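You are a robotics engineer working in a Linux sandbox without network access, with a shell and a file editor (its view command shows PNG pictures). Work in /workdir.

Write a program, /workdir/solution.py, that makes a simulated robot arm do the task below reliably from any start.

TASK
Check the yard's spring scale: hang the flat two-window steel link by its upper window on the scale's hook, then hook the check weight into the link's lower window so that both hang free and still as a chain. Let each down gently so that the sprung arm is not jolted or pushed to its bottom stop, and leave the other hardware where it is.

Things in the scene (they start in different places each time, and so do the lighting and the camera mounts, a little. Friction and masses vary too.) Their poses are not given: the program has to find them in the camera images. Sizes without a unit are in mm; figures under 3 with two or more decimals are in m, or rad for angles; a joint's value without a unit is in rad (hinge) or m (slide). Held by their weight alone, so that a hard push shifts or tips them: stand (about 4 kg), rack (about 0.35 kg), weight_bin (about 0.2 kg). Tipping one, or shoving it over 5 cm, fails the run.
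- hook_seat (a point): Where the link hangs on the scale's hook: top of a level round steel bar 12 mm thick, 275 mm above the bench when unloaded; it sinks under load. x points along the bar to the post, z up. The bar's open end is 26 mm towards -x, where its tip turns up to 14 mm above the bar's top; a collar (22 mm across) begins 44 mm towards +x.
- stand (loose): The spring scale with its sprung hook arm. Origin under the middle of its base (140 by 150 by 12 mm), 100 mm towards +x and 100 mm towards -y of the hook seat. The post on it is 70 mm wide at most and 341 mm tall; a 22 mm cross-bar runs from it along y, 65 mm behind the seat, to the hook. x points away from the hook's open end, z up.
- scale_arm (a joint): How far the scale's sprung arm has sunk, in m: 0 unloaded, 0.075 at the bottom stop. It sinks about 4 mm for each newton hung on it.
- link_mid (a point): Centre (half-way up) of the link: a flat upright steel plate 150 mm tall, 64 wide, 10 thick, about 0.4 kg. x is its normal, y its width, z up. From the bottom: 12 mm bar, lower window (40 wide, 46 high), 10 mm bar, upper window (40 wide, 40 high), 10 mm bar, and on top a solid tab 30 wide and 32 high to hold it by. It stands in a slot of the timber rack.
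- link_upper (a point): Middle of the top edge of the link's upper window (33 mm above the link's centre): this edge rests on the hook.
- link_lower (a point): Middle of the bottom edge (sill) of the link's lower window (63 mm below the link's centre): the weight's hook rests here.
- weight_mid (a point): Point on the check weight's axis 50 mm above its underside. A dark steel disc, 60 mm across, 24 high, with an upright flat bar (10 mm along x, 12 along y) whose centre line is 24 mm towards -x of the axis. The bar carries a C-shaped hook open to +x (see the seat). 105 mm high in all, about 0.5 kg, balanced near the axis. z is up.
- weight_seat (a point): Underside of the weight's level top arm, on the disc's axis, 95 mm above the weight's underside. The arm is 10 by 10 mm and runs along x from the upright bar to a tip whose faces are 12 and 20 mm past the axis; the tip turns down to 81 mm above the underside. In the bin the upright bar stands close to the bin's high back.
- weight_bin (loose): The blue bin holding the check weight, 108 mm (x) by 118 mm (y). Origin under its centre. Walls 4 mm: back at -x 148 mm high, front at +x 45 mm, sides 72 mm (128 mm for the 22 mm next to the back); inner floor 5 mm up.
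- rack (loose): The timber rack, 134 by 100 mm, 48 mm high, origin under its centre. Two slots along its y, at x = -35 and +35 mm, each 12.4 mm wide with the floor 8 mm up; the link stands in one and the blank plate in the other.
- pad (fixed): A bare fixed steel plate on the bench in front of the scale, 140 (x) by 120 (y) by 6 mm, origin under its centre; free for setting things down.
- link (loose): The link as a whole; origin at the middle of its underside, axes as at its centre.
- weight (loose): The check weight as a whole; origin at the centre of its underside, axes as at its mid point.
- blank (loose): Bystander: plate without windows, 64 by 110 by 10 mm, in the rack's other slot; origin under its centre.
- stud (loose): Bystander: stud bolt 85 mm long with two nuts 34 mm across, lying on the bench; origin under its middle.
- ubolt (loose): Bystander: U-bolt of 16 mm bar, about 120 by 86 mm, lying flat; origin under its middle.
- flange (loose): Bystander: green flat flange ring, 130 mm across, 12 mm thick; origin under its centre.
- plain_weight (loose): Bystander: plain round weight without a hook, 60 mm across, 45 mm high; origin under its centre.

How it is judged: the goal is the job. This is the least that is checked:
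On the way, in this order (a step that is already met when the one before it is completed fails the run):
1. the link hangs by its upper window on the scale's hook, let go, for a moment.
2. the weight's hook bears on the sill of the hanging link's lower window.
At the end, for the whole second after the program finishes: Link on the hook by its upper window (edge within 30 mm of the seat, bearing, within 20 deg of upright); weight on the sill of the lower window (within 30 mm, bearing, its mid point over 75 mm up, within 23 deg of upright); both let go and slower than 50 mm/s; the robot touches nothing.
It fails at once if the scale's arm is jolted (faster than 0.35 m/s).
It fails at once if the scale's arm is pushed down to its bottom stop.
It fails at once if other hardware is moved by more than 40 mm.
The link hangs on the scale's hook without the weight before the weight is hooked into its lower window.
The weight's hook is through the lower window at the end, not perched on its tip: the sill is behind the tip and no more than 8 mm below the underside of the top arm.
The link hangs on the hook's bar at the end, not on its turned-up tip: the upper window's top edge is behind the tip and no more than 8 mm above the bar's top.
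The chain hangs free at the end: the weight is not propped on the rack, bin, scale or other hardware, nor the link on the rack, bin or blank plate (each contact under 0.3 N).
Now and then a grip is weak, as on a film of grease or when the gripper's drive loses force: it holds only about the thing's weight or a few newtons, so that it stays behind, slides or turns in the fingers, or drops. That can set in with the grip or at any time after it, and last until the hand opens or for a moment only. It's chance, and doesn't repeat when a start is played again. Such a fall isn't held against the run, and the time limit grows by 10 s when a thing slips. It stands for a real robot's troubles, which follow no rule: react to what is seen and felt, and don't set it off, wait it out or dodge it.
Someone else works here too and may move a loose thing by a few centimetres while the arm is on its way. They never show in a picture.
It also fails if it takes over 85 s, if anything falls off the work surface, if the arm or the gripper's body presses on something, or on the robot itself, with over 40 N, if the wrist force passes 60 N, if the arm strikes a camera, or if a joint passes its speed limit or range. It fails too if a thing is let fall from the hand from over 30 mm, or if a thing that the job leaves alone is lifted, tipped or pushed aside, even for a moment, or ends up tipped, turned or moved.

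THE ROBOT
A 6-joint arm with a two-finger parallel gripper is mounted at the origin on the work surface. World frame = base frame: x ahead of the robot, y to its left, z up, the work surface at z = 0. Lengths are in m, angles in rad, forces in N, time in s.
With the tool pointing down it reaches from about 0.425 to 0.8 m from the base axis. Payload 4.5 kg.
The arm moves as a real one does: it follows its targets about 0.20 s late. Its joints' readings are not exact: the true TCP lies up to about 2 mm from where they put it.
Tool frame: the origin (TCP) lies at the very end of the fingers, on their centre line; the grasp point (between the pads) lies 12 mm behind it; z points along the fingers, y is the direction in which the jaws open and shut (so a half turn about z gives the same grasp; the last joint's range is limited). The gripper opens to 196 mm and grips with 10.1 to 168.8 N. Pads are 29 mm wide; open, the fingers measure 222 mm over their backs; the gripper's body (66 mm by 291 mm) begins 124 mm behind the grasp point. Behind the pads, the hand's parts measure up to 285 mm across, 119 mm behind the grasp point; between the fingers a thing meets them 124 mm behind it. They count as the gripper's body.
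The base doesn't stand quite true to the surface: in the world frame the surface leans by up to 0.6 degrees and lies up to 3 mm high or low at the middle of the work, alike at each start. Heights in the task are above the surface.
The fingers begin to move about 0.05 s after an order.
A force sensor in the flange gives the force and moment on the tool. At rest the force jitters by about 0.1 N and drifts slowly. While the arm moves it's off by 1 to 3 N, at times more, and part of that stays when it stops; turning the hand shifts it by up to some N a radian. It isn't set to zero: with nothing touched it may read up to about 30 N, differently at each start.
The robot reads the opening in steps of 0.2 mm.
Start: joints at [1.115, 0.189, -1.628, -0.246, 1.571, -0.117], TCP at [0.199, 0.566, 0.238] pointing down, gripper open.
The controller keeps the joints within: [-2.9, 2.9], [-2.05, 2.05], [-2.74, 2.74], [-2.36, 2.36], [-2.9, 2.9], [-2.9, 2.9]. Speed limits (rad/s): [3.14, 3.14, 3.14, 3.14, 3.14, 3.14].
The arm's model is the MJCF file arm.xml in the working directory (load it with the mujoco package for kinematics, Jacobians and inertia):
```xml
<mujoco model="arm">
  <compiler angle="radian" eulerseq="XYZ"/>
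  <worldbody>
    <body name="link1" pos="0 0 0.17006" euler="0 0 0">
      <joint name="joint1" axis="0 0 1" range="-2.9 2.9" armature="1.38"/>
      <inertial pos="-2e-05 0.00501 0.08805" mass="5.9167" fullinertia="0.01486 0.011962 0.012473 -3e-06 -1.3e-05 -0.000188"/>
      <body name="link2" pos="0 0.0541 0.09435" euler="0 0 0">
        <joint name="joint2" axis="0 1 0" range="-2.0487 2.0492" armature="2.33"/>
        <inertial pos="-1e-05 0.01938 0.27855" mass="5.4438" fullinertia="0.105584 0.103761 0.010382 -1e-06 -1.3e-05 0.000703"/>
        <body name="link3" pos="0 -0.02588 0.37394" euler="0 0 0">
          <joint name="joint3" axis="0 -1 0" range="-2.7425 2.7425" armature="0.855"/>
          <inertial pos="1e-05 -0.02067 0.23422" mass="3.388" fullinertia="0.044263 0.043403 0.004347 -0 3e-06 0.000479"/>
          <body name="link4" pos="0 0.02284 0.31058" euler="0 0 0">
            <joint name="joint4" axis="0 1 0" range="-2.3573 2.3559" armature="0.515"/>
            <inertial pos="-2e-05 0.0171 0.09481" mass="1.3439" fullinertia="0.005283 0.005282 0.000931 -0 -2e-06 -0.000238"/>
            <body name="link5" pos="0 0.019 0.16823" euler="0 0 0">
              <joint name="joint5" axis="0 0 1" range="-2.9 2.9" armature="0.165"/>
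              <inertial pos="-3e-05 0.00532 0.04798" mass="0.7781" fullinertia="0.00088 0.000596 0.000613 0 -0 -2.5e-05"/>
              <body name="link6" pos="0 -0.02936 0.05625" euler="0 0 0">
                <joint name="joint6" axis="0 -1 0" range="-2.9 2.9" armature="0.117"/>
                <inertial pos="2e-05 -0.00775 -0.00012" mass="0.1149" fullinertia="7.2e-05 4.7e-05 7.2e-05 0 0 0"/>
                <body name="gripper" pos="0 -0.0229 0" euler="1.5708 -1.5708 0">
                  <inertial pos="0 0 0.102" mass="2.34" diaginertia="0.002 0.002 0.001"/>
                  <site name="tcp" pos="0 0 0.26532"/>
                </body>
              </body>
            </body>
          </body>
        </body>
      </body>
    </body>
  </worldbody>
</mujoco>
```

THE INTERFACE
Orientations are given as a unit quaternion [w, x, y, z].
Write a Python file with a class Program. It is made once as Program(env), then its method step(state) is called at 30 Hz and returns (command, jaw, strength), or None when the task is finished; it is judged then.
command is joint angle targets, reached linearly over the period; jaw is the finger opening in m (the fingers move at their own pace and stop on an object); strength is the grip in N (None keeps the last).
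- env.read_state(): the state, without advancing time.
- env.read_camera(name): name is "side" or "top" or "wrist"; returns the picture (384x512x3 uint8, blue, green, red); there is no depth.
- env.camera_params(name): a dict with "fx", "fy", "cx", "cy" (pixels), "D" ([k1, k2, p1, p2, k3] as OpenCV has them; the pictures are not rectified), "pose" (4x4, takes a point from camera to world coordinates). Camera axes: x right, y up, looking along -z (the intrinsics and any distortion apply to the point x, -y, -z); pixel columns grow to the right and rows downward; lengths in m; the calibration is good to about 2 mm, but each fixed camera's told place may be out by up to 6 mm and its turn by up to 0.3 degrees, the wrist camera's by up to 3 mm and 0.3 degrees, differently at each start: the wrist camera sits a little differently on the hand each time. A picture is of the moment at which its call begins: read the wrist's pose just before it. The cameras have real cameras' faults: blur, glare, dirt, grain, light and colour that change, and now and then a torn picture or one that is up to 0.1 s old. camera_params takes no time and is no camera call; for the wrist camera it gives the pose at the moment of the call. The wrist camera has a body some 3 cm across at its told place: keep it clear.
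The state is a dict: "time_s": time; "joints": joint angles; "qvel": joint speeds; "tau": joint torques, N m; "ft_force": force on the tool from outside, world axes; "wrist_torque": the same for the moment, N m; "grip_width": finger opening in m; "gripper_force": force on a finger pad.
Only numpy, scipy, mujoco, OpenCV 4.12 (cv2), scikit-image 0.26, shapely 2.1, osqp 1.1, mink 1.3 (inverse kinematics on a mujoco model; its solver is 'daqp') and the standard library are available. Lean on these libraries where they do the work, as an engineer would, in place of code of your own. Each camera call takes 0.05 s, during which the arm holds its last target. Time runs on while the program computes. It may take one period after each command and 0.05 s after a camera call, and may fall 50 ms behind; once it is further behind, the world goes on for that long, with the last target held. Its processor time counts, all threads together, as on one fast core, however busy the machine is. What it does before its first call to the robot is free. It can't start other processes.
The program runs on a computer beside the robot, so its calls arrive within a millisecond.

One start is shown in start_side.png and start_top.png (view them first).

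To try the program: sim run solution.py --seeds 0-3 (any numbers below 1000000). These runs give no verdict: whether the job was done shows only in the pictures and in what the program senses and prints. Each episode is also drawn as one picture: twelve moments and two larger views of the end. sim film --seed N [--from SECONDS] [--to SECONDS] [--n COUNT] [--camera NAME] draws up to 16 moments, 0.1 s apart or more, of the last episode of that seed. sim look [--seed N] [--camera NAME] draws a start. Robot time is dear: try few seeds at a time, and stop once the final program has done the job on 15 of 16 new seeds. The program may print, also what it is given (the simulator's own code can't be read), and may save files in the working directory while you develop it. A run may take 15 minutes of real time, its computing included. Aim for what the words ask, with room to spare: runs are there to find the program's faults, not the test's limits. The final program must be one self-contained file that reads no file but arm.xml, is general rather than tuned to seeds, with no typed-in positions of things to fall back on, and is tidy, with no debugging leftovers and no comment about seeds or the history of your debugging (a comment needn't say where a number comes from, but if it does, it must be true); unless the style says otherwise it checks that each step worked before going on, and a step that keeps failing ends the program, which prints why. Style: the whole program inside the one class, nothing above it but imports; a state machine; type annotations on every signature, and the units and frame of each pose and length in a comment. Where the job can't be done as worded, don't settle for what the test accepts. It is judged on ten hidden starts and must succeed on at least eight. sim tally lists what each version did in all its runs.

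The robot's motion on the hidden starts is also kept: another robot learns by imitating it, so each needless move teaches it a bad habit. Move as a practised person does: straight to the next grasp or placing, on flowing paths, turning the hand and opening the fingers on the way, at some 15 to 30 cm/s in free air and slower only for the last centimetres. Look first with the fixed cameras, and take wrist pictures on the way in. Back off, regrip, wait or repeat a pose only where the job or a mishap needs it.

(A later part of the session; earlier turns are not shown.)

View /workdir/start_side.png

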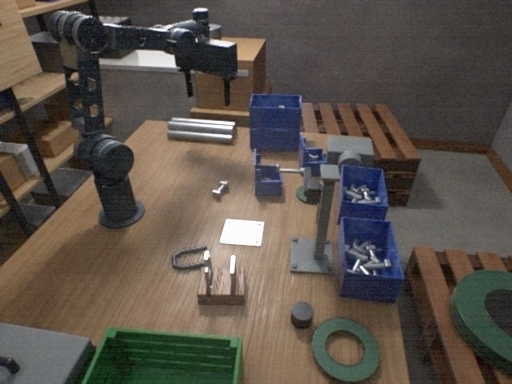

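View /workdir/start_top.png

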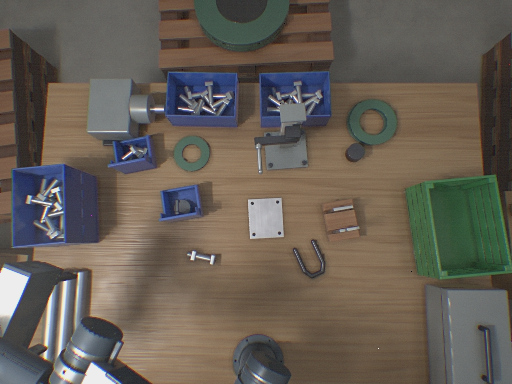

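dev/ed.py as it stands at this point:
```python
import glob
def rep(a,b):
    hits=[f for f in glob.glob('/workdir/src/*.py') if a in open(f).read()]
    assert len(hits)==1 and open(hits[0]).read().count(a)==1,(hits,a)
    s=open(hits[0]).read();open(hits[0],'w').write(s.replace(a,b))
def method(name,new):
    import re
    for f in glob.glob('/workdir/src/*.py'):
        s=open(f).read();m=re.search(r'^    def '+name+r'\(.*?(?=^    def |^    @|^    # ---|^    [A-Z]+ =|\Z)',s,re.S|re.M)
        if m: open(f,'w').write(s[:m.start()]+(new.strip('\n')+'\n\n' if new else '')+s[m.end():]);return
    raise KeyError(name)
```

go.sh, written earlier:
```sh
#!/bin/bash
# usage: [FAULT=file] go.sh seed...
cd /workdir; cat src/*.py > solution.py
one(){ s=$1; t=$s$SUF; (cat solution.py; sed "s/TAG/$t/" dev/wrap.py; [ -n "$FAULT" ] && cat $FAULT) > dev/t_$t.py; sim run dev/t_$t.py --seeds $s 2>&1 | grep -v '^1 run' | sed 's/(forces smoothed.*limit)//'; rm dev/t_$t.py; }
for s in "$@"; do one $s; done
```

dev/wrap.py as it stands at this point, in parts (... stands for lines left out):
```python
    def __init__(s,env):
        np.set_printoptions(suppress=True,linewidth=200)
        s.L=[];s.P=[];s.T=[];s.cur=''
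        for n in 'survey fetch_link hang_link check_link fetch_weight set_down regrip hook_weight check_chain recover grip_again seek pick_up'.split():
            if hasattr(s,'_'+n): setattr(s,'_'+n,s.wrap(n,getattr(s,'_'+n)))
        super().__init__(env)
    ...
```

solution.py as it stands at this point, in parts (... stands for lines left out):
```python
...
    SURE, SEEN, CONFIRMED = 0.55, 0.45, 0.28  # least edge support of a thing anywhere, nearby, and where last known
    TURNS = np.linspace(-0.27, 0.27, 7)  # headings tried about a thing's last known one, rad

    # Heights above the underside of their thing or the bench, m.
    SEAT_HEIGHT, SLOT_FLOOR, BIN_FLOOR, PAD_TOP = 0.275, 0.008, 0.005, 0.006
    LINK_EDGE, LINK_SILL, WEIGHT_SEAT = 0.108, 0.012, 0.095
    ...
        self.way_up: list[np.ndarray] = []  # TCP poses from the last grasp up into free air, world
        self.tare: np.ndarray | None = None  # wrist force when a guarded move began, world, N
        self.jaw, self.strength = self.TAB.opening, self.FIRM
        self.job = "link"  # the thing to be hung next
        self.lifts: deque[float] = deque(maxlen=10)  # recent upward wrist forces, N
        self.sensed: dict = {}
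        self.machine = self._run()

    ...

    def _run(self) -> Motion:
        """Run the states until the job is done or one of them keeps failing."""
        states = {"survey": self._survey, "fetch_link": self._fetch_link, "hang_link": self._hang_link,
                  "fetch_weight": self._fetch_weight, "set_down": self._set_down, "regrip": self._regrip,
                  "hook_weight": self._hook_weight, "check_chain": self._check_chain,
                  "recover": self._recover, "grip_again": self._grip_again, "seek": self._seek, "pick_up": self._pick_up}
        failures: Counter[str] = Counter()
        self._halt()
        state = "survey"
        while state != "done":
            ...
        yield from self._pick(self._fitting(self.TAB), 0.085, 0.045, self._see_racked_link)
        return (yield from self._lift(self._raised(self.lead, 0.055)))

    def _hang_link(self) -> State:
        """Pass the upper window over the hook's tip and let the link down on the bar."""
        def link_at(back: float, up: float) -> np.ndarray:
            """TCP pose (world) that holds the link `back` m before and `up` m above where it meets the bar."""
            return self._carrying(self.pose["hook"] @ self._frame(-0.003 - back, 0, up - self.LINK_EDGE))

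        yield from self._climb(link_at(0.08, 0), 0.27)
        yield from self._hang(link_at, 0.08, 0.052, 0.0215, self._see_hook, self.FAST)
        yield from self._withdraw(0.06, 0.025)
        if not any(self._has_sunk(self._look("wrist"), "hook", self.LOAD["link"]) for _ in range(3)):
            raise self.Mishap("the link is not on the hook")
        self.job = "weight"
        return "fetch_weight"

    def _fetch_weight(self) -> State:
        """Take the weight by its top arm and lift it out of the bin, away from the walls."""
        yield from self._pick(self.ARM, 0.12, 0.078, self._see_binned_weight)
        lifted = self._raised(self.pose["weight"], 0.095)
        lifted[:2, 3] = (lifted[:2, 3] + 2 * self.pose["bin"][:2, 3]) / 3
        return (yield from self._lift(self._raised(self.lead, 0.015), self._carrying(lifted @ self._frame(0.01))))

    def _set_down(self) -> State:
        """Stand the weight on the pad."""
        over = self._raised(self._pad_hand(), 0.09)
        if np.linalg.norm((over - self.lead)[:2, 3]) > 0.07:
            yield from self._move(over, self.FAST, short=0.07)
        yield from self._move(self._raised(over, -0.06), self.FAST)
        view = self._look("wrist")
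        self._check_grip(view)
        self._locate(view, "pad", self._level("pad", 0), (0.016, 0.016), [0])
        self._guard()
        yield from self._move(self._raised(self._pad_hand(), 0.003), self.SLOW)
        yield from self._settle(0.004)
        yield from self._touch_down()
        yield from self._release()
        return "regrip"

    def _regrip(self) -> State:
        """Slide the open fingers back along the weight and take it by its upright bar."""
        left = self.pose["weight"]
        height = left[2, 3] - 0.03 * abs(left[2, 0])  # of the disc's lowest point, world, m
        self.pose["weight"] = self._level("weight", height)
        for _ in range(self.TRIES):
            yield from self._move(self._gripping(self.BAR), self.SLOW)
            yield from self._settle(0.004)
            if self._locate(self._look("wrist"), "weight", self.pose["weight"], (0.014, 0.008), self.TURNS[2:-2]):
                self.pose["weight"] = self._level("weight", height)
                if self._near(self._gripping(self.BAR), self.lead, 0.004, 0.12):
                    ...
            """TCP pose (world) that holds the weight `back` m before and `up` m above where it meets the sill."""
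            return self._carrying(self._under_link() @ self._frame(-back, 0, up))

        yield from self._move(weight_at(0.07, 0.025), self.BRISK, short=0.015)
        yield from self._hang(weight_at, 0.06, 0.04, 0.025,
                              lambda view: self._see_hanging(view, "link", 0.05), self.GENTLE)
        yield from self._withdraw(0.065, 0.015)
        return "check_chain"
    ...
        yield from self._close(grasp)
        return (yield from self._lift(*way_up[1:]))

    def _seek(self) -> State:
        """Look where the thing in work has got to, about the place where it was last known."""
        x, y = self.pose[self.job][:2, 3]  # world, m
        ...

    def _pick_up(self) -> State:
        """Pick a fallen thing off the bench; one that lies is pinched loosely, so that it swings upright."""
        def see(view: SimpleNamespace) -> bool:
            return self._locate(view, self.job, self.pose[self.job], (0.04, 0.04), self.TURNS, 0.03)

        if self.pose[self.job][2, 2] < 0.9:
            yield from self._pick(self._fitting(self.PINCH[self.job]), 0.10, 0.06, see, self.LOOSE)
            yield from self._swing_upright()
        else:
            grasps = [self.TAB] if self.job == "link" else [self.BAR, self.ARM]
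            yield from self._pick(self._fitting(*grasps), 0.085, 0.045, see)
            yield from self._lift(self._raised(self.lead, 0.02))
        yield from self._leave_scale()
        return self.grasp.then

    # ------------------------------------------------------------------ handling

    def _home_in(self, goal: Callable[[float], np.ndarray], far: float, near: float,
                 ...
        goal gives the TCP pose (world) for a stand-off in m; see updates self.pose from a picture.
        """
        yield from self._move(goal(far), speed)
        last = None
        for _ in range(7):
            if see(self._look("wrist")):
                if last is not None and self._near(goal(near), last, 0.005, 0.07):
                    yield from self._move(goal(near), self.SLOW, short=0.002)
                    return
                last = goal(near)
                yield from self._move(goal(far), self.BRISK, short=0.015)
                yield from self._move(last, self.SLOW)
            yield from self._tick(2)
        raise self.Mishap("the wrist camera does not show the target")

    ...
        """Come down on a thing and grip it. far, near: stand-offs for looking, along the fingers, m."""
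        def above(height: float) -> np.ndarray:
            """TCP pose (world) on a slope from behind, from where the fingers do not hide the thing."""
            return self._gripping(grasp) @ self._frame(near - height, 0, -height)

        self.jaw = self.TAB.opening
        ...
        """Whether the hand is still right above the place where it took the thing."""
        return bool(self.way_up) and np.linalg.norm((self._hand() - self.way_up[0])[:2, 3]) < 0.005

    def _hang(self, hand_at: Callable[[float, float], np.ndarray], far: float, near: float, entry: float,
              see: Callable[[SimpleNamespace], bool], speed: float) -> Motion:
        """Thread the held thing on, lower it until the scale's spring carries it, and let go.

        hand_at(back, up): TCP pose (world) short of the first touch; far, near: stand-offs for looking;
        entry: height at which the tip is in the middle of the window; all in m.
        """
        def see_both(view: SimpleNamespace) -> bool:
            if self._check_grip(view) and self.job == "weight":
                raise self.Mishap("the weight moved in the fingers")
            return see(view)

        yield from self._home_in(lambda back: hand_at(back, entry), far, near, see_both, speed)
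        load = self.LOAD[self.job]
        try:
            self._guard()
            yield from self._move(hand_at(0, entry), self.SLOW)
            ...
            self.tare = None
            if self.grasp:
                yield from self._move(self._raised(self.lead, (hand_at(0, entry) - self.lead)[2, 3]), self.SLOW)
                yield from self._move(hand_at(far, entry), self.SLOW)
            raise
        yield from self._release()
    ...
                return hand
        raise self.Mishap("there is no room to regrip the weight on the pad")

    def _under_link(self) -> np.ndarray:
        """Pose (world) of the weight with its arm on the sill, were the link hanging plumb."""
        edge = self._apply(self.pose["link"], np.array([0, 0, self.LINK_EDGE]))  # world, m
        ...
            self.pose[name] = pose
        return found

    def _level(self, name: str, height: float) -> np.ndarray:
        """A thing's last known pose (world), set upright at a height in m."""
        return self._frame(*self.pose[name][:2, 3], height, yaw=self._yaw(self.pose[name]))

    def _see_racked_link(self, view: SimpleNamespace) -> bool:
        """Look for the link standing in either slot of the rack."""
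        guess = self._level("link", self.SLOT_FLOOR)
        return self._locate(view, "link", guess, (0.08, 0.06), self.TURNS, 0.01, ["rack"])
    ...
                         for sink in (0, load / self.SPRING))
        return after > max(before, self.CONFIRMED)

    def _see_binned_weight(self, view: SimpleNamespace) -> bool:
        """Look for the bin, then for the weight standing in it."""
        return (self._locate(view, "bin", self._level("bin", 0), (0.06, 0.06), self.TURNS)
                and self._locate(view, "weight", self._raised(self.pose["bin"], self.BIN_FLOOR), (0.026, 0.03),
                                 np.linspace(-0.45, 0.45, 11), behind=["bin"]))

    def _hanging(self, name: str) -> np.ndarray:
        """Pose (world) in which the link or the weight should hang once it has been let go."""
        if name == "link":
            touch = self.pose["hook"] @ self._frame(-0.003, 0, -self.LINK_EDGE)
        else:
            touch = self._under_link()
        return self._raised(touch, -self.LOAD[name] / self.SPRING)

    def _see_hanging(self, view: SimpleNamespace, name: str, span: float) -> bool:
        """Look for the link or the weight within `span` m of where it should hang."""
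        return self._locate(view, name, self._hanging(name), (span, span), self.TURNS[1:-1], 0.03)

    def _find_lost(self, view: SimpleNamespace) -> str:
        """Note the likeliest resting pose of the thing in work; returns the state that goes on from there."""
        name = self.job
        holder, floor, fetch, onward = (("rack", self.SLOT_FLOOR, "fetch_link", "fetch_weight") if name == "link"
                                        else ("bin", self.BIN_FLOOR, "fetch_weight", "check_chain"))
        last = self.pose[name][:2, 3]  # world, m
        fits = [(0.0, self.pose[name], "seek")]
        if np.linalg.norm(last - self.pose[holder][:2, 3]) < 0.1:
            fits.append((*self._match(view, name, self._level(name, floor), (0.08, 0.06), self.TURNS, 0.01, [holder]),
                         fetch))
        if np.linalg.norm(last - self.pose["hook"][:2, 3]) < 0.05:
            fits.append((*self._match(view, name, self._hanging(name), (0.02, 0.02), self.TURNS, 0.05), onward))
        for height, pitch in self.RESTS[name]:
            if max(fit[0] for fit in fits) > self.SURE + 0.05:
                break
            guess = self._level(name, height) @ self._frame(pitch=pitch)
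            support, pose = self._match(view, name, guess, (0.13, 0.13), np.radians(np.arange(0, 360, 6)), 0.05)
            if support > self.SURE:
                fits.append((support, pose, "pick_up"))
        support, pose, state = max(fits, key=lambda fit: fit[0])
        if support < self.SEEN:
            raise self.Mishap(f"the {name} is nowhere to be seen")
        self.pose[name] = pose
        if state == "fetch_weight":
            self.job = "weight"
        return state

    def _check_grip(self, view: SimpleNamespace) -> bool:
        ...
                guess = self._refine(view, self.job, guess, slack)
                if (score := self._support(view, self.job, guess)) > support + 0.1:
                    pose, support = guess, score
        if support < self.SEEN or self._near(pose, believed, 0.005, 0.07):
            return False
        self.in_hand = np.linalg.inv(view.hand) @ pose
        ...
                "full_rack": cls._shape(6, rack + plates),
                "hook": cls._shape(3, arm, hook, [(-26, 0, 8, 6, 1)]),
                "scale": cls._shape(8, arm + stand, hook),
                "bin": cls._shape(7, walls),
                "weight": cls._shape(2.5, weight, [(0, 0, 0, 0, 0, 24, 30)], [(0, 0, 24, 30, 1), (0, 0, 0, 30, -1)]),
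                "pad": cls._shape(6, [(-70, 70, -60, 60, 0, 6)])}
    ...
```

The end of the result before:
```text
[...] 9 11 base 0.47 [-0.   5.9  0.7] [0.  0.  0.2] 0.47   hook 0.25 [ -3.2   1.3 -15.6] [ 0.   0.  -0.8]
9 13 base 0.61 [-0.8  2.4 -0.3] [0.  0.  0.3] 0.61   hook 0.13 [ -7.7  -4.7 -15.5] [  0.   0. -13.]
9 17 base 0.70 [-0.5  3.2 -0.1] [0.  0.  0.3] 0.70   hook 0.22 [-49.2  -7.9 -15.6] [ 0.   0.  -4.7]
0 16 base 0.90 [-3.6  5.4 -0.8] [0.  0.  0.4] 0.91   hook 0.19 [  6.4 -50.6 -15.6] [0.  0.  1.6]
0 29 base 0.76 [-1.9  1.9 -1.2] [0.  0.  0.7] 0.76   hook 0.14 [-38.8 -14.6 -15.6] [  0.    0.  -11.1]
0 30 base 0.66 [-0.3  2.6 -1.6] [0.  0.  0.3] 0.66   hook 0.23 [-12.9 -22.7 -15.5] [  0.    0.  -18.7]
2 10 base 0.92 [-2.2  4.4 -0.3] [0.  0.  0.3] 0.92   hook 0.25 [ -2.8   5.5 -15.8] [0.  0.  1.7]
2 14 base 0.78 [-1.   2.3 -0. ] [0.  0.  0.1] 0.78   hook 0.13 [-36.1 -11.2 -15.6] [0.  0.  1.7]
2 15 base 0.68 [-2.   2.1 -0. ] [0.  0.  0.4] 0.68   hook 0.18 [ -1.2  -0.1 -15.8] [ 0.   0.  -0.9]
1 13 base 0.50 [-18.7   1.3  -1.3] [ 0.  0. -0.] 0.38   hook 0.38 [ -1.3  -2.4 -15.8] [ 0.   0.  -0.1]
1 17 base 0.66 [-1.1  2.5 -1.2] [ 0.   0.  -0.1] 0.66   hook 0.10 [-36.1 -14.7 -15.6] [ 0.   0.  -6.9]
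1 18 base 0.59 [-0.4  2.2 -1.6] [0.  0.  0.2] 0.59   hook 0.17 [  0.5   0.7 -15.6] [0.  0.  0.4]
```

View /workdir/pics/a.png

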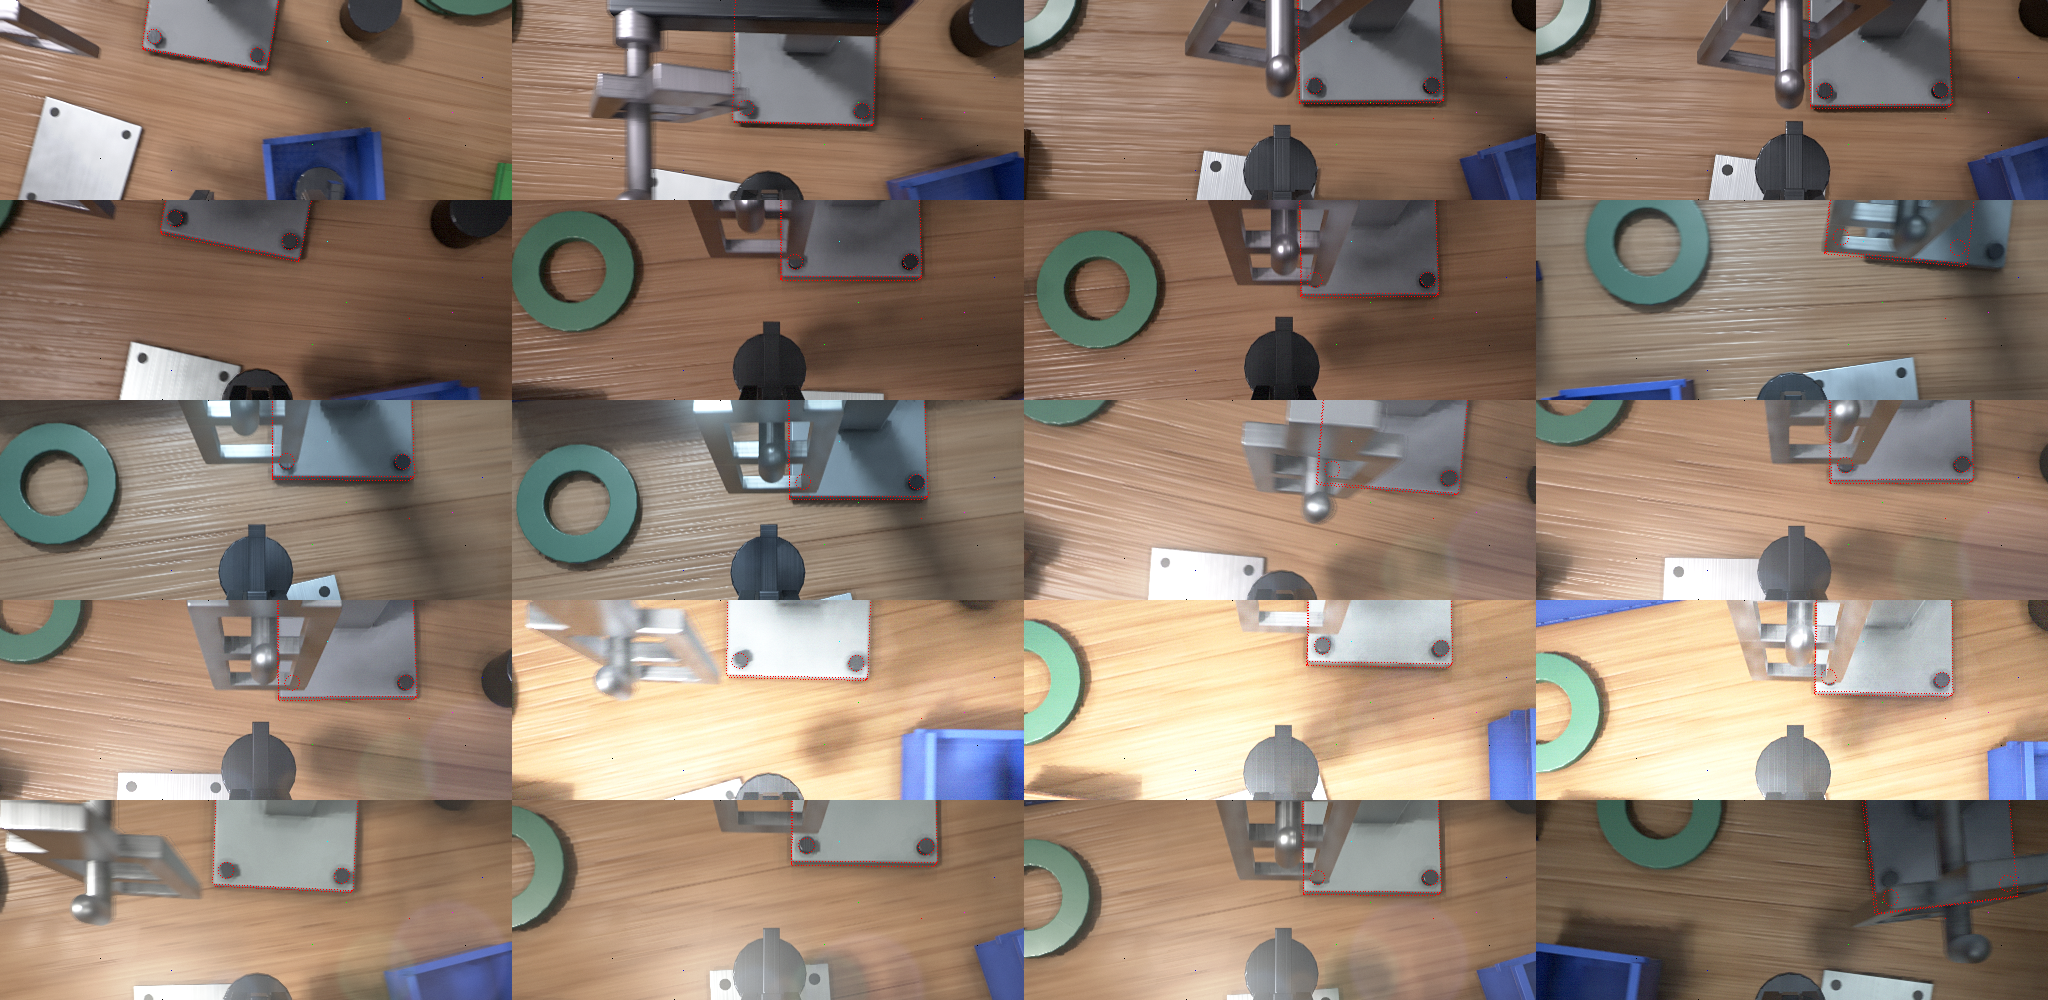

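```bash
cd /workdir/dev; python - <<'E'
from ed import *
rep('''                "bin": cls''','''                "base": cls._shape(3, stand[:1], rings=[(44, -39, -257, 8, 1), (44, -161, -257, 8, 1)]),
                "bin": cls''')
rep('''    # Heights above''','''    BENCH_SLOPE = 0.0085  # rise of the bench along world y, m/m, measured by touch
    # Heights above''')
method('_level','''
    def _level(self, name: str, height: float) -> np.ndarray:
        """A thing's last known pose (world), set upright `height` m above the bench."""
        x, y = self.pose[name][:2, 3]
        return self._frame(x, y, height + self.BENCH_SLOPE * y, yaw=self._yaw(self.pose[name]))
''')
rep('self._raised(self.pose["bin"], self.BIN_FLOOR), (0.026','self._level("bin", self.BIN_FLOOR), (0.026')
method('_see_binned_weight','''
    def _see_binned_weight(self, view: SimpleNamespace) -> bool:
        """Look for the bin, then for the weight standing in it."""
        heading = self._yaw(self.pose["weight"])
        if not (self._locate(view, "bin", self._level("bin", 0), (0.06, 0.06), self.TURNS)
                and self._locate(view, "weight", self._level("bin", self.BIN_FLOOR), (0.026, 0.03),
                                 np.linspace(-0.45, 0.45, 11), behind=["bin"])):
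            return False
        arm = self._apply(self.pose["weight"], np.array([(0, y, 0.105) for y in (-0.006, 0.006)]))  # world, m
        if self._sample(view.clear, self._project(view, arm)[None]).min() < 1:  # the disc alone tells no heading
            self.pose["weight"] = self._frame(*self.pose["weight"][:3, 3], yaw=heading)
        return True

    def _see_crooked_link(self, view: SimpleNamespace) -> bool:
        """Look for the loaded hook, then for the link hanging anywhere on its bar, however crookedly."""
        sink = self.LOAD["link"] / self.SPRING
        support, arm = self._match(view, "hook", self._level("hook", self.SEAT_HEIGHT - sink), (0.04, 0.04), self.TURNS)
        if support < self.SEEN:
            return False
        self.pose["hook"] = self._raised(arm, sink)
        fits = []
        for roll in np.linspace(-0.48, 0.48, 9):  # the link's centre, 28 mm under the bar's axis, hangs plumb
            guess = arm @ self._frame(0.01, 0, -0.006, roll) @ self._frame(0, -0.028 * np.tan(roll), -0.102)
            fits.append(self._match(view, "link", guess, (0.036, 0.006), self.TURNS[1:-1], 0.04))
        return self._locate(view, "link", max(fits, key=lambda fit: fit[0])[1], (0.002, 0.002), [0], 0.04)

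    def _check_scale(self, view: SimpleNamespace) -> None:
        """Note if the scale has been shifted under the link; a second picture has to bear that out."""
        for second in (False, True):
            view = self._look("wrist") if second else view
            here, _ = self._match(view, "base", self.pose["hook"], (0.006, 0.006), [0])
            if here > self.SEEN:
                return
            there, pose = self._match(view, "base", self.pose["hook"], (0.05, 0.05), self.TURNS)
            if there < max(self.SEEN, here + 0.25):
                return
        self.pose["hook"], self.link_upset = pose, True
''')
rep('''        self.job = "link"  # the thing to be hung next
''','''        self.job = "link"  # the thing to be hung next
        self.link_upset = False  # whether the link no longer hangs as it was left
''')
rep('''        last = None
        for _ in range(7):
            if see(self._look("wrist")):
                if last is not None and self._near(goal(near), last, 0.005, 0.07):
                    yield from self._move(goal(near), self.SLOW, short=0.002)
                    return
                last = goal(near)
                yield from self._move(goal(far), self.BRISK, short=0.015)
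                yield from self._move(last, self.SLOW)
''','''        sighted = False
        for _ in range(7):
            aim = goal(near)
            if see(self._look("wrist")):
                if sighted and self._near(goal(near), aim, 0.007, 0.3):
                    if not self._near(goal(near), self.lead, 0.003, 0.1):
                        yield from self._move(goal(near), self.SLOW)
                    return
                sighted = True
                if not self._near(goal(near), aim, 0.025, 0.5):
                    yield from self._move(goal(far), self.BRISK)
                yield from self._move(goal(near), self.SLOW)
''')
rep("self._frame(near - height, 0, -height)","self._frame((near - height) * (1 + grasp.x / 0.04), 0, -height)")
method('_set_down','''
    def _set_down(self) -> State:
        """Stand the weight on the pad."""
        over = self._raised(self._pad_hand(), 0.09)
        if np.linalg.norm((over - self.lead)[:2, 3]) > 0.12:
            yield from self._move(over, self.FAST, short=0.06)
        yield from self._move(self._raised(over, -0.04), self.FAST)
        view = self._look("wrist")
        self._check_grip(view)
        self._check_scale(view)
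        self._locate(view, "pad", self._level("pad", 0), (0.008, 0.008), [0])
        down = self._pad_hand()
        self._guard()
        yield from self._move(self._raised(down, 0.02), self.BRISK)
        yield from self._move(self._raised(down, 0.002), self.SLOW)
        yield from self._settle(0.003)
        yield from self._touch_down()
        yield from self._release()
        self.pose["weight"] = self._level("weight", self.PAD_TOP)
        return "rehang" if self.link_upset else "regrip"
''')
rep('''        left = self.pose["weight"]
        height = left[2, 3] - 0.03 * abs(left[2, 0])  # of the disc's lowest point, world, m
        self.pose["weight"] = self._level("weight", height)
''','')
rep('self._level("weight", height)','self._level("weight", self.PAD_TOP)')
rep('''        yield from self._move(weight_at(0.07, 0.025), self.BRISK, short=0.015)
        yield from self._hang(weight_at, 0.06, 0.04, 0.025,
                              lambda view: self._see_hanging(view, "link", 0.05), self.GENTLE)''','''        def see(view: SimpleNamespace) -> bool:
            if self._check_grip(view):
                raise self.Mishap("the weight has moved in the fingers")
            self.link_upset = False
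            self._check_scale(view)
            if self.link_upset:
                raise self.Mishap("the scale has been shifted")
            self.link_upset = not (self._see_hanging(view, "link", 0.016)
                                   and self._near(self.pose["link"], self._hanging("link"), 0.02, 0.2))
            return not self.link_upset

        yield from self._move(weight_at(0.07, 0.026), self.BRISK, short=0.015)
        yield from self._home_in(lambda back: weight_at(back, 0.026), 0.06, 0.04, see, self.GENTLE)
        yield from self._hang(weight_at, 0.026)''')
rep('''        yield from self._home_in(lambda back: hand_at(back, entry), far, near, see_both, speed)
''','')
rep('''far: float, near: float, entry: float,
              see: Callable[[SimpleNamespace], bool], speed: float) -> Motion:''','entry: float) -> Motion:')
rep('''short of the first touch; far, near: stand-offs for looking;
        entry: height at which the tip is in the middle of the window; all in m.
        """
        def see_both(view: SimpleNamespace) -> bool:
            if self._check_grip(view) and self.job == "weight":
                raise self.Mishap("the weight moved in the fingers")
            return see(view)

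''','''`back` m before and `up` m above the first touch;
        entry: height (m) above that touch at which the tip is in the middle of the window.
        """
''')
rep("hand_at(far, entry)","hand_at(0.07, entry)")
method('_hang_link','''
    def _hang_link(self) -> State:
        """Carry the link to the scale and line its upper window up with the hook."""
        def see(view: SimpleNamespace) -> bool:
            self._check_grip(view)
            return self._see_hook(view)

        yield from self._climb(self._link_at(0.08, 0), 0.27)
        yield from self._home_in(lambda back: self._link_at(back, self.ENTRY["link"]), 0.08, 0.052, see)
        return "seat_link"

    def _seat_link(self) -> State:
        """Bring the link over the hook's seat, let it down and see that the scale's arm stays sunk."""
        yield from self._hang(self._link_at)
        yield from self._withdraw(0.06, 0.025)
        if not any(self._has_sunk(self._look("wrist"), "hook", self.LOAD["link"]) for _ in range(3)):
            raise self.Mishap("the link is not on the hook")
        return "fetch_weight"
''')
rep('''        yield from self._pick(self.ARM, 0.12''','''        self.job, self.link_upset = "weight", False
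        if np.linalg.norm((self.pose["weight"] - self.pose["bin"])[:2, 3]) > 0.06:
            return "pick_up"
        yield from self._pick(self.ARM, 0.12''')
rep('''        if state == "fetch_weight":
            self.job = "weight"
''','')
rep('np.ndarray], entry: float) -> Motion:','np.ndarray]) -> Motion:')
rep('''first touch;
        entry: height (m) above that touch at which the tip is in the middle of the window.
''','''first touch.
''')
rep("        load = self.LOAD[self.job]\n","        load, entry = self.LOAD[self.job], self.ENTRY[self.job]\n")
rep("self._hang(weight_at, 0.026)","self._hang(weight_at)")
rep("weight_at(0.07, 0.026)",'weight_at(0.07, self.ENTRY["weight"])');rep("weight_at(back, 0.026)",'weight_at(back, self.ENTRY["weight"])')
rep('''    SPRING =''','''    ENTRY = {"link": 0.0215, "weight": 0.026}  # height above the first touch that centres a tip in its window, m
    SPRING =''')
rep('''    def _under_link(''','''    def _link_at(self, back: float, up: float) -> np.ndarray:
        """TCP pose (world) that holds the link `back` m before and `up` m above where it meets the hook's bar."""
        return self._carrying(self.pose["hook"] @ self._frame(-0.003 - back, 0, up - self.LINK_EDGE))

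    def _under_link(''')
rep('''    def _seek(''','''    def _rehang(self) -> State:
        """Take a link that has been upset on the hook by its tab again and lift it off the bar."""
        self.job = "link"
        self.pose["link"] = self._hanging("link")
        yield from self._move(self._raised(self.lead, 0.035), self.BRISK)
        yield from self._leave_scale()
        yield from self._climb(self.lead, 0.33)
        yield from self._pick(self.TAB, 0.07, 0.04, self._see_crooked_link)
        yield from self._move(self._raised(self.lead, 0.025), self.GENTLE)
        return "seat_link"

    def _seek(''')
rep('''        states = {"survey": self._survey, "fetch_link": self._fetch_link, "hang_link": self._hang_link,
                  "fetch_weight": self._fetch_weight, "set_down": self._set_down, "regrip": self._regrip,
                  "hook_weight": self._hook_weight, "check_chain": self._check_chain,
                  "recover": self._recover, "grip_again": self._grip_again, "seek": self._seek, "pick_up": self._pick_up}
''','''        states = {"survey": self._survey, "fetch_link": self._fetch_link, "hang_link": self._hang_link,
                  "seat_link": self._seat_link, "fetch_weight": self._fetch_weight, "set_down": self._set_down,
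                  "regrip": self._regrip, "hook_weight": self._hook_weight, "check_chain": self._check_chain,
                  "recover": self._recover, "grip_again": self._grip_again, "rehang": self._rehang,
                  "seek": self._seek, "pick_up": self._pick_up}
''')
rep("believed, 0.005, 0.07","believed, 0.007, 0.07")
s=open('wrap.py').read().replace("recover grip_again","recover seat_link rehang grip_again");open('wrap.py','w').write(s)
E
cd ..; dev/go.sh 3 4 8; for s in 3 4 8; do echo "--- $s"; python dev/ld.py $s log | cut -c1-100; done
```

```text
seed 3: ran (30.85 s, 0.98 s of it while the program computed)
  peaks : {'wrist_N': 7.51, 'joint_speed': 0.54}; upsets: ['stand was moved 25 mm at 11.1 s']
  printed:
    The link and the weight hang still on the scale.
seed 3 drawn, picture: /workdir/pics/film_23_3.png
seed 4: ran (22.77 s, 0.52 s of it while the program computed)
  peaks : {'wrist_N': 6.28, 'joint_speed': 0.29}
  printed:
    The link and the weight hang still on the scale.
seed 4 drawn, picture: /workdir/pics/film_24_4.png
seed 8: ran (23.98 s, 0.52 s of it while the program computed)
  peaks : {'wrist_N': 6.88, 'joint_speed': 0.29}
  printed:
    The link and the weight hang still on the scale.
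seed 8 drawn, picture: /workdir/pics/film_25_8.png
--- 3
  0.00 == survey
  0.70 == fetch_link
  1.93   #3 link 0.67 [465.9 281.2  10.1] [ 0.2 -0.1  1.7] [0.67 0.38 0.33 0.55]
  2.75   #4 link 0.65 [463.4 282.4  10. ] [0.3 0.5 0.6] [0.65 0.47 0.59 0.65]
  4.37 == hang_link
  5.63   #5 grip False 0.80 [-0.2 -0.  -1.5] [-0.  -0.4 -0. ] [] 
  5.63   #5 scale 0.58 [600.  -37.  274.7] [0.  0.  2.7] [0.58 0.42 0.48 0.58]
  5.63   #5 hook 0.45 [599.7 -37.5 275.3] [0.  0.  2.7] [0.45 0.45]
  6.08   #6 grip False 0.79 [-0.1  0.   0.8] [-0.  -0.1 -0. ] [] 
  6.08   #6 scale 0.78 [600.2 -36.  275.1] [0.  0.  2.4] [0.78 0.58 0.63 0.78]
  6.08   #6 hook 0.72 [600.3 -36.  275.6] [0.  0.  2.2] [0.72 0.72]
  6.08 == seat_link
  8.63   #7 hook 0.38 [599.9 -35.6 275.7] [-0.6  0.7  2.1] [0.38 0.38]
  8.63   #7 hook 0.71 [598.2 -36.  258.6] [0.5 1.2 2.5] [0.7  0.71]
  8.63 == fetch_weight
  9.72   #8 bin 0.79 [ 521.5 -294.7   -1.8] [ 0.   0.  18.3] [0.79 0.37 0.43 0.59]
  9.72   #8 weight 0.79 [ 507.8 -299.9    2.2] [0.  0.  4.4] [0.79 0.69 0.65 0.24]
 10.50   #9 bin 0.81 [ 521.4 -293.9   -0.5] [ 0.   0.  18.5] [0.81 0.61 0.46 0.81]
 10.50   #9 weight 0.73 [ 508.2 -300.     1.7] [0.  0.  8.2] [0.73 0.61 0.53 0.1 ]
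 12.78 == set_down
 13.75   #10 grip False 0.97 [-0.5  0.5 -0.2] [-0.   0.5  0. ] [] 
 13.75   #10 base 0.19 [597.9 -29.1 275.2] [0.  0.  2.9] [ 0.19 -0.02]
 13.75   #10 base 0.69 [574.6 -25.4 274.7] [0.  0.  2.6] [ 0.69  0.48  0.48 -0.02]
 13.80   #11 base 0.06 [604.  -28.3 275.3] [0.  0.  2.8] [ 0.05  0.06 -0.04 -0.07]
 13.80   #11 base 0.56 [574.7 -25.1 274.8] [0.  0.  2.6] [ 0.56  0.46  0.37 -0.07]
 13.80   #11 pad 0.88 [474.3  -5.9  -0. ] [ 0.   0.  -5.9] [0.88 0.88]
 15.42 == rehang
 16.72   #12 hook 0.55 [575.5 -29.4 259.3] [0.  0.  2.7] [0.55 0.36 0.2  0.38]
 16.72   #12 link 0.24 [549.1 -60.8 156. ] [-27.4  -0.6  11.4] [0.24 0.19 0.13 0.12]
 16.72   #12 link 0.21 [548.3 -61.3 154.3] [-21.    0.5   6.7] [0.21 0.18 0.1  0.06]
 16.72   #12 link 0.17 [548.  -50.6 152.5] [-13.9   1.5   8.9] [ 0.15  0.17  0.16 -0.03]
 16.72   #12 link 0.18 [548.1 -33.4 151.6] [-6.7  0.6 -0.7] [0.1  0.18 0.15 0.  ]
 16.72   #12 link 0.16 [549.  -38.  151.3] [0.3 0.4 8.7] [0.16 0.07 0.14 0.04]
 16.72   #12 link 0.20 [596.4 -15.9 151.8] [ 7.8  0.2 -1.2] [0.2  0.19 0.2  0.13]
 16.72   #12 link 0.29 [544.3 -10.5 152.6] [13.9  1.2 -5.8] [0.29 0.19 0.19 0.1 ]
 16.72   #12 link 0.39 [596.3  -0.  156.2] [23.9 -0.3  2.7] [0.39 0.28 0.23 0.07]
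 16.72   #12 link 0.47 [596.3   3.  153.1] [25.4 -0.1  2.8] [0.47 0.3  0.21 0.03]
 16.72   #12 link 0.48 [596.7   2.5 152.2] [25.3 -0.1  2.6] [0.48 0.48]
 18.04   #13 hook 0.72 [575.3 -30.8 260. ] [0.  0.  2.7] [0.72 0.39 0.35 0.72]
 18.04   #13 link 0.24 [608.9 -62.7 157.2] [-28.2   0.3  -6.6] [0.24 0.22 0.23 0.16]
 18.04   #13 link 0.29 [613.8 -56.2 154.6] [-19.8  -0.2   3.6] [0.29 0.26 0.2  0.13]
 18.04   #13 link 0.23 [613.3 -51.8 153.7] [-14.3  -0.3   7.2] [0.22 0.23 0.23 0.14]
 18.04   #13 link 0.23 [568.6 -40.1 152.2] [-6.5  0.5  9.6] [0.17 0.23 0.19 0.1 ]
 18.04   #13 link 0.24 [578.6 -24.9 152. ] [-0.1  0.5  6.3] [0.24 0.2  0.17 0.04]
 18.04   #13 link 0.26 [577.6 -13.7 152.6] [ 7.3 -0.2  5.8] [0.26 0.23 0.2  0.05]
 18.04   #13 link 0.28 [577.5 -13.8 153.6] [15.   0.7  1.2] [0.28 0.18 0.16 0.17]
 18.04   #13 link 0.39 [598.5 -11.  153.9] [19.5 -0.6  2.8] [0.39 0.28 0.22 0.16]
 18.04   #13 link 0.44 [596.2   3.7 156. ] [26.4 -0.3  2.7] [0.44 0.32 0.33 0.23]
 18.04   #13 link 0.44 [596.2   3.6 155.6] [26.3 -0.3  2.7] [0.44 0.44]
 20.05 == seat_link
 22.42   #14 hook 0.45 [574.9 -29.7 275.9] [-0.3  2.3  2.5] [0.45 0.39]
 22.42   #14 hook 0.70 [573.9 -29.9 258.4] [0.4 1.4 2.6] [0.7 0.7]
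 22.42 == fetch_weight
 22.42 == pick_up
 23.00   #15 weight 0.77 [506.6  -8.5   5.9] [-0.6  0.2  4.1] [0.77 0.65 0.74 0.77]
 23.65   #16 weight 0.76 [506.8  -8.    5.3] [0.1 0.2 2.1] [0.76 0.56 0.55 0.76]
 25.07 == hook_weight
 25.77   #17 grip False 0.88 [-0.5  0.4 -1.9] [-0.1  0.5 -0. ] [] 
 25.77   #17 base 0.51 [574.6 -26.2 275.3] [0.  0.  2.6] [0.51 0.42]
 25.77   #17 link 0.68 [572.3 -27.5 151.2] [ 1.5 -0.3  2.8] [0.68 0.38 0.25 0.68]
 26.12   #18 grip False 0.86 [-0.6  0.5 -1.9] [-0.   0.4 -0. ] [] 
 26.12   #18 base 0.62 [573.7 -24.6 277.4] [0.  0.  2.8] [0.62 0.52]
 26.12   #18 link 0.68 [572.3 -27.4 151.2] [1.4 0.  2.5] [0.68 0.29 0.3  0.68]
 28.73 == check_chain
 29.20   #19 weight 0.46 [573.4 -27.6  48.1] [ 1.7 -0.1  2.1] [0.46 0.36 0.3  0.46]
 29.35   #20 weight 0.48 [573.5 -26.8  48.2] [ 0.5 -0.3  7.5] [0.48 0.34 0.31 0.48]
 29.50   #21 weight 0.51 [573.9 -26.6  48.2] [ 0.6 -0.5  7.4] [0.51 0.35 0.13 0.47]
--- 4
  0.00 == survey
  0.70 == fetch_link
  2.07   #3 link 0.57 [503.5 268.1  10.2] [ 0.2 -0.2 -3.1] [0.57 0.32 0.38 0.18]
  2.92   #4 link 0.71 [501.6 269.3   9.9] [ 0.3  0.1 -5.5] [0.71 0.62 0.25 0.7 ]
  4.50 == hang_link
  5.40   #5 grip False 0.85 [-0.2  0.1  0.1] [-0.   0.1  0. ] [] 
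  5.40   #5 scale 0.52 [615.5  50.8 275.4] [ 0.   0.  -3.3] [0.49 0.52 0.28 0.38]
  5.40   #5 hook 0.43 [615.8  51.5 275.3] [ 0.  0. -4.] [0.43 0.39]
  5.95   #6 grip False 0.85 [-0.   0.3  1.3] [-0.  -0.1 -0. ] [] 
  5.95   #6 scale 0.76 [615.9  53.6 275.9] [ 0.   0.  -3.5] [0.76 0.72 0.59 0.76]
  5.95   #6 hook 0.72 [616.   53.5 275.9] [ 0.   0.  -3.4] [0.72 0.72]
  5.95 == seat_link
  8.50   #7 hook 0.44 [615.5  53.7 275.7] [ 0.1  1.4 -3.7] [0.44 0.44]
  8.50   #7 hook 0.71 [614.2  53.5 261.1] [-0.4  0.7 -3.1] [0.69 0.71]
  8.50 == fetch_weight
  9.85   #8 bin 0.84 [ 527.7 -287.    -1.5] [ 0.   0.  18.1] [0.84 0.6  0.44 0.83]
  9.85   #8 weight 0.86 [ 507.5 -283.     2.3] [0.  0.  9.6] [0.41 0.86 0.74 0.14]
 10.67   #9 bin 0.88 [ 527.1 -286.3   -0.1] [ 0.   0.  18.5] [0.88 0.73 0.44 0.88]
 10.67   #9 weight 0.81 [ 507.9 -281.8    1.9] [ 0.   0.  12.8] [0.81 0.79 0.78 0.06]
 12.78 == set_down
 13.65   #10 grip False 0.94 [-0.5  0.4  0.2] [-0.   0.2  0. ] [] 
 13.65   #10 base 0.92 [613.8  58.  273.8] [ 0.  0. -3.] [0.92 0.71]
 13.65   #10 pad 0.98 [487.7 -36.2  -0.1] [0.  0.  0.6] [0.98 0.98]
 15.30 == regrip
 16.13   #11 weight 0.76 [520.6 -35.6   5.2] [ 0.   0.  -1.5] [0.76 0.21 0.23 0.76]
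 16.62 == hook_weight
 17.65   #12 grip False 0.81 [-0.2  0.4 -4.5] [0.2 0.7 0. ] [] 
 17.65   #12 base 0.66 [613.7  56.7 274.2] [ 0.   0.  -3.2] [0.66 0.56]
 17.65   #12 link 0.62 [614.1  54.7 153.2] [-0.5  0.3 -3.7] [0.62 0.33 0.3  0.62]
 18.03   #13 grip False 0.87 [-0.7  0.5 -3.2] [0.2 0.9 0. ] [] 
 18.03   #13 base 0.64 [615.6  55.1 273.7] [ 0.   0.  -2.8] [0.6  0.64]
 18.03   #13 link 0.65 [614.   53.9 153.6] [-0.5  0.3 -3.8] [0.65 0.27 0.18 0.55]
 20.65 == check_chain
 21.12   #14 weight 0.57 [615.7  55.6  51.1] [-0.3  0.7 -3.2] [0.57 0.23 0.2  0.57]
 21.27   #15 weight 0.57 [616.1  55.3  51.2] [-0.4  0.3 -3.1] [0.52 0.48 0.2  0.57]
 21.42   #16 weight 0.58 [616.7  55.1  51.2] [-0.5  0.1 -3. ] [0.56 0.5  0.22 0.58]
--- 8
  0.00 == survey
  0.70 == fetch_link
  2.13   #3 link 0.60 [517.5 247.4  10.2] [ 0.2 -0.2 -9.4] [0.6  0.51 0.46 0.59]
  2.92   #4 link 0.70 [514.5 249.9  10. ] [ 0.3  0.8 -9.3] [0.7  0.35 0.35 0.69]
  4.53 == hang_link
  5.50   #5 grip False 0.83 [ 0.8  0.3 -2.1] [-0.  -0.8  0. ] [] 
  5.50   #5 scale 0.68 [601.   33.6 275.2] [0.  0.  8.4] [0.68 0.48 0.17 0.68]
  5.50   #5 hook 0.49 [601.5  33.8 275.3] [0.  0.  7.3] [0.49 0.49]
  5.95   #6 grip False 0.73 [0.7 0.4 0.6] [-0.  -0.5 -0.1] [] 
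  5.95   #6 scale 0.76 [600.5  35.6 275. ] [0.  0.  8.4] [0.76 0.72 0.51 0.62]
  5.95   #6 hook 0.62 [600.6  35.5 275.1] [0.  0.  8.4] [0.62 0.62]
  5.95 == seat_link
  8.47   #7 hook 0.59 [598.3  34.8 273.7] [2.2 2.8 8.8] [0.59 0.49]
  8.47   #7 hook 0.67 [598.7  35.1 260.6] [-0.9  0.   8.7] [0.66 0.67]
  8.47 == fetch_weight
  9.65   #8 bin 0.79 [ 477.6 -278.5   -2.8] [ 0.   0.  -3.7] [0.79 0.5  0.39 0.78]
  9.65   #8 weight 0.71 [ 459.9 -280.9    2.6] [ 0.   0.  -0.8] [0.71 0.7  0.54 0.22]
 10.40   #9 bin 0.82 [ 477.7 -276.5   -0. ] [ 0.  0. -3.] [0.82 0.45 0.58 0.82]
 10.40   #9 weight 0.73 [ 460.7 -279.8    2.2] [ 0.   0.  -0.2] [0.73 0.73 0.67 0.17]
 12.52 == set_down
 13.45   #10 grip False 0.96 [-0.3  0.3  0.4] [-0.   0.2  0. ] [] 
 13.45   #10 base 0.90 [598.3  39.5 273.9] [0.  0.  8.6] [0.9  0.88]
 13.45   #10 pad 0.99 [490.4  -9.5   0.3] [ 0.   0.  -1.8] [0.99 0.99]
 15.07 == regrip
 15.93   #11 weight 0.76 [522.9  -9.9   5.3] [0.  0.  8.6] [0.76 0.32 0.76]
 16.42 == hook_weight
 17.18   #12 grip False 0.83 [-1.   0.4 -5.6] [-0.1  0.9  0. ] [] 
 17.18   #12 base 0.69 [598.8  36.5 273.6] [0. 0. 9.] [0.69 0.69]
 17.18   #12 link 0.46 [599.8  36.9 152. ] [-0.9  0.2  8.1] [0.46 0.26 0.17 0.19]
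 17.60   #13 grip False 0.57 [ 0.9  0.6 -5.5] [-0.1 -0.2  0. ] [] 
 17.60   #13 base 0.63 [599.8  35.8 272.8] [0. 0. 9.] [0.63 0.63]
 17.60   #13 link 0.55 [599.1  36.3 153.1] [-0.5  0.3  8.1] [0.55 0.25 0.24 0.34]
 20.22 == check_chain
 20.68   #14 weight 0.54 [603.   37.9  50.6] [-0.7 -0.4  9. ] [0.53 0.29 0.25 0.54]
 20.83   #15 weight 0.56 [604.4  37.8  50.5] [-0.9 -1.   9.6] [0.56 0.43 0.28 0.46]
 20.98   #16 weight 0.55 [599.3  36.9  50.6] [-0.9  0.6  9.3] [0.55 0.29 0.27 0.55]
 21.13   #17 weight 0.55 [597.1  37.1  50.6] [-0.6  1.2  9.3] [0.54 0.31 0.22 0.55]
 21.28   #18 weight 0.54 [600.6  37.8  50.6] [-0.6  0.1  8.7] [0.54 0.28 0.24 0.54]
 21.43   #19 weight 0.54 [604.3  38.4  50.6] [-0.6 -1.   8.7] [0.54 0.25 0.28 0.46]
 21.58   #20 weight 0.56 [602.2  37.7  50.6] [-0.7 -0.3  9.3] [0.56 0.23 0.26 0.56]
 21.73   #21 weight 0.55 [597.9  36.8  50.6] [-0.8  1.   9.2] [0.5  0.29 0.28 0.55]
 21.88   #22 weight 0.56 [598.2  36.8  50.6] [-0.8  0.9  9.2] [0.56 0.29 0.27 0.56]
 22.03   #23 weight 0.57 [602.5  38.   50.6] [-0.6 -0.5  9.1] [0.56 0.4  0.25 0.57]
 22.18   #24 weight 0.56 [603.8  38.4  50.6] [-0.5 -0.8  8.7] [0.56 0.21 0.26 0.53]
 22.33   #25 weight 0.56 [600.2  37.6  50.6] [-0.7  0.3  9. ] [0.56 0.28 0.29 0.55]
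 22.48   #26 weight 0.57 [597.9  36.8  50.5] [-0.8  1.   9.1] [0.53 0.29 0.28 0.57]
 22.63   #27 weight 0.55 [600.3  37.1  50.6] [-0.8  0.3  9.2] [0.55 0.3  0.27 0.55]
```

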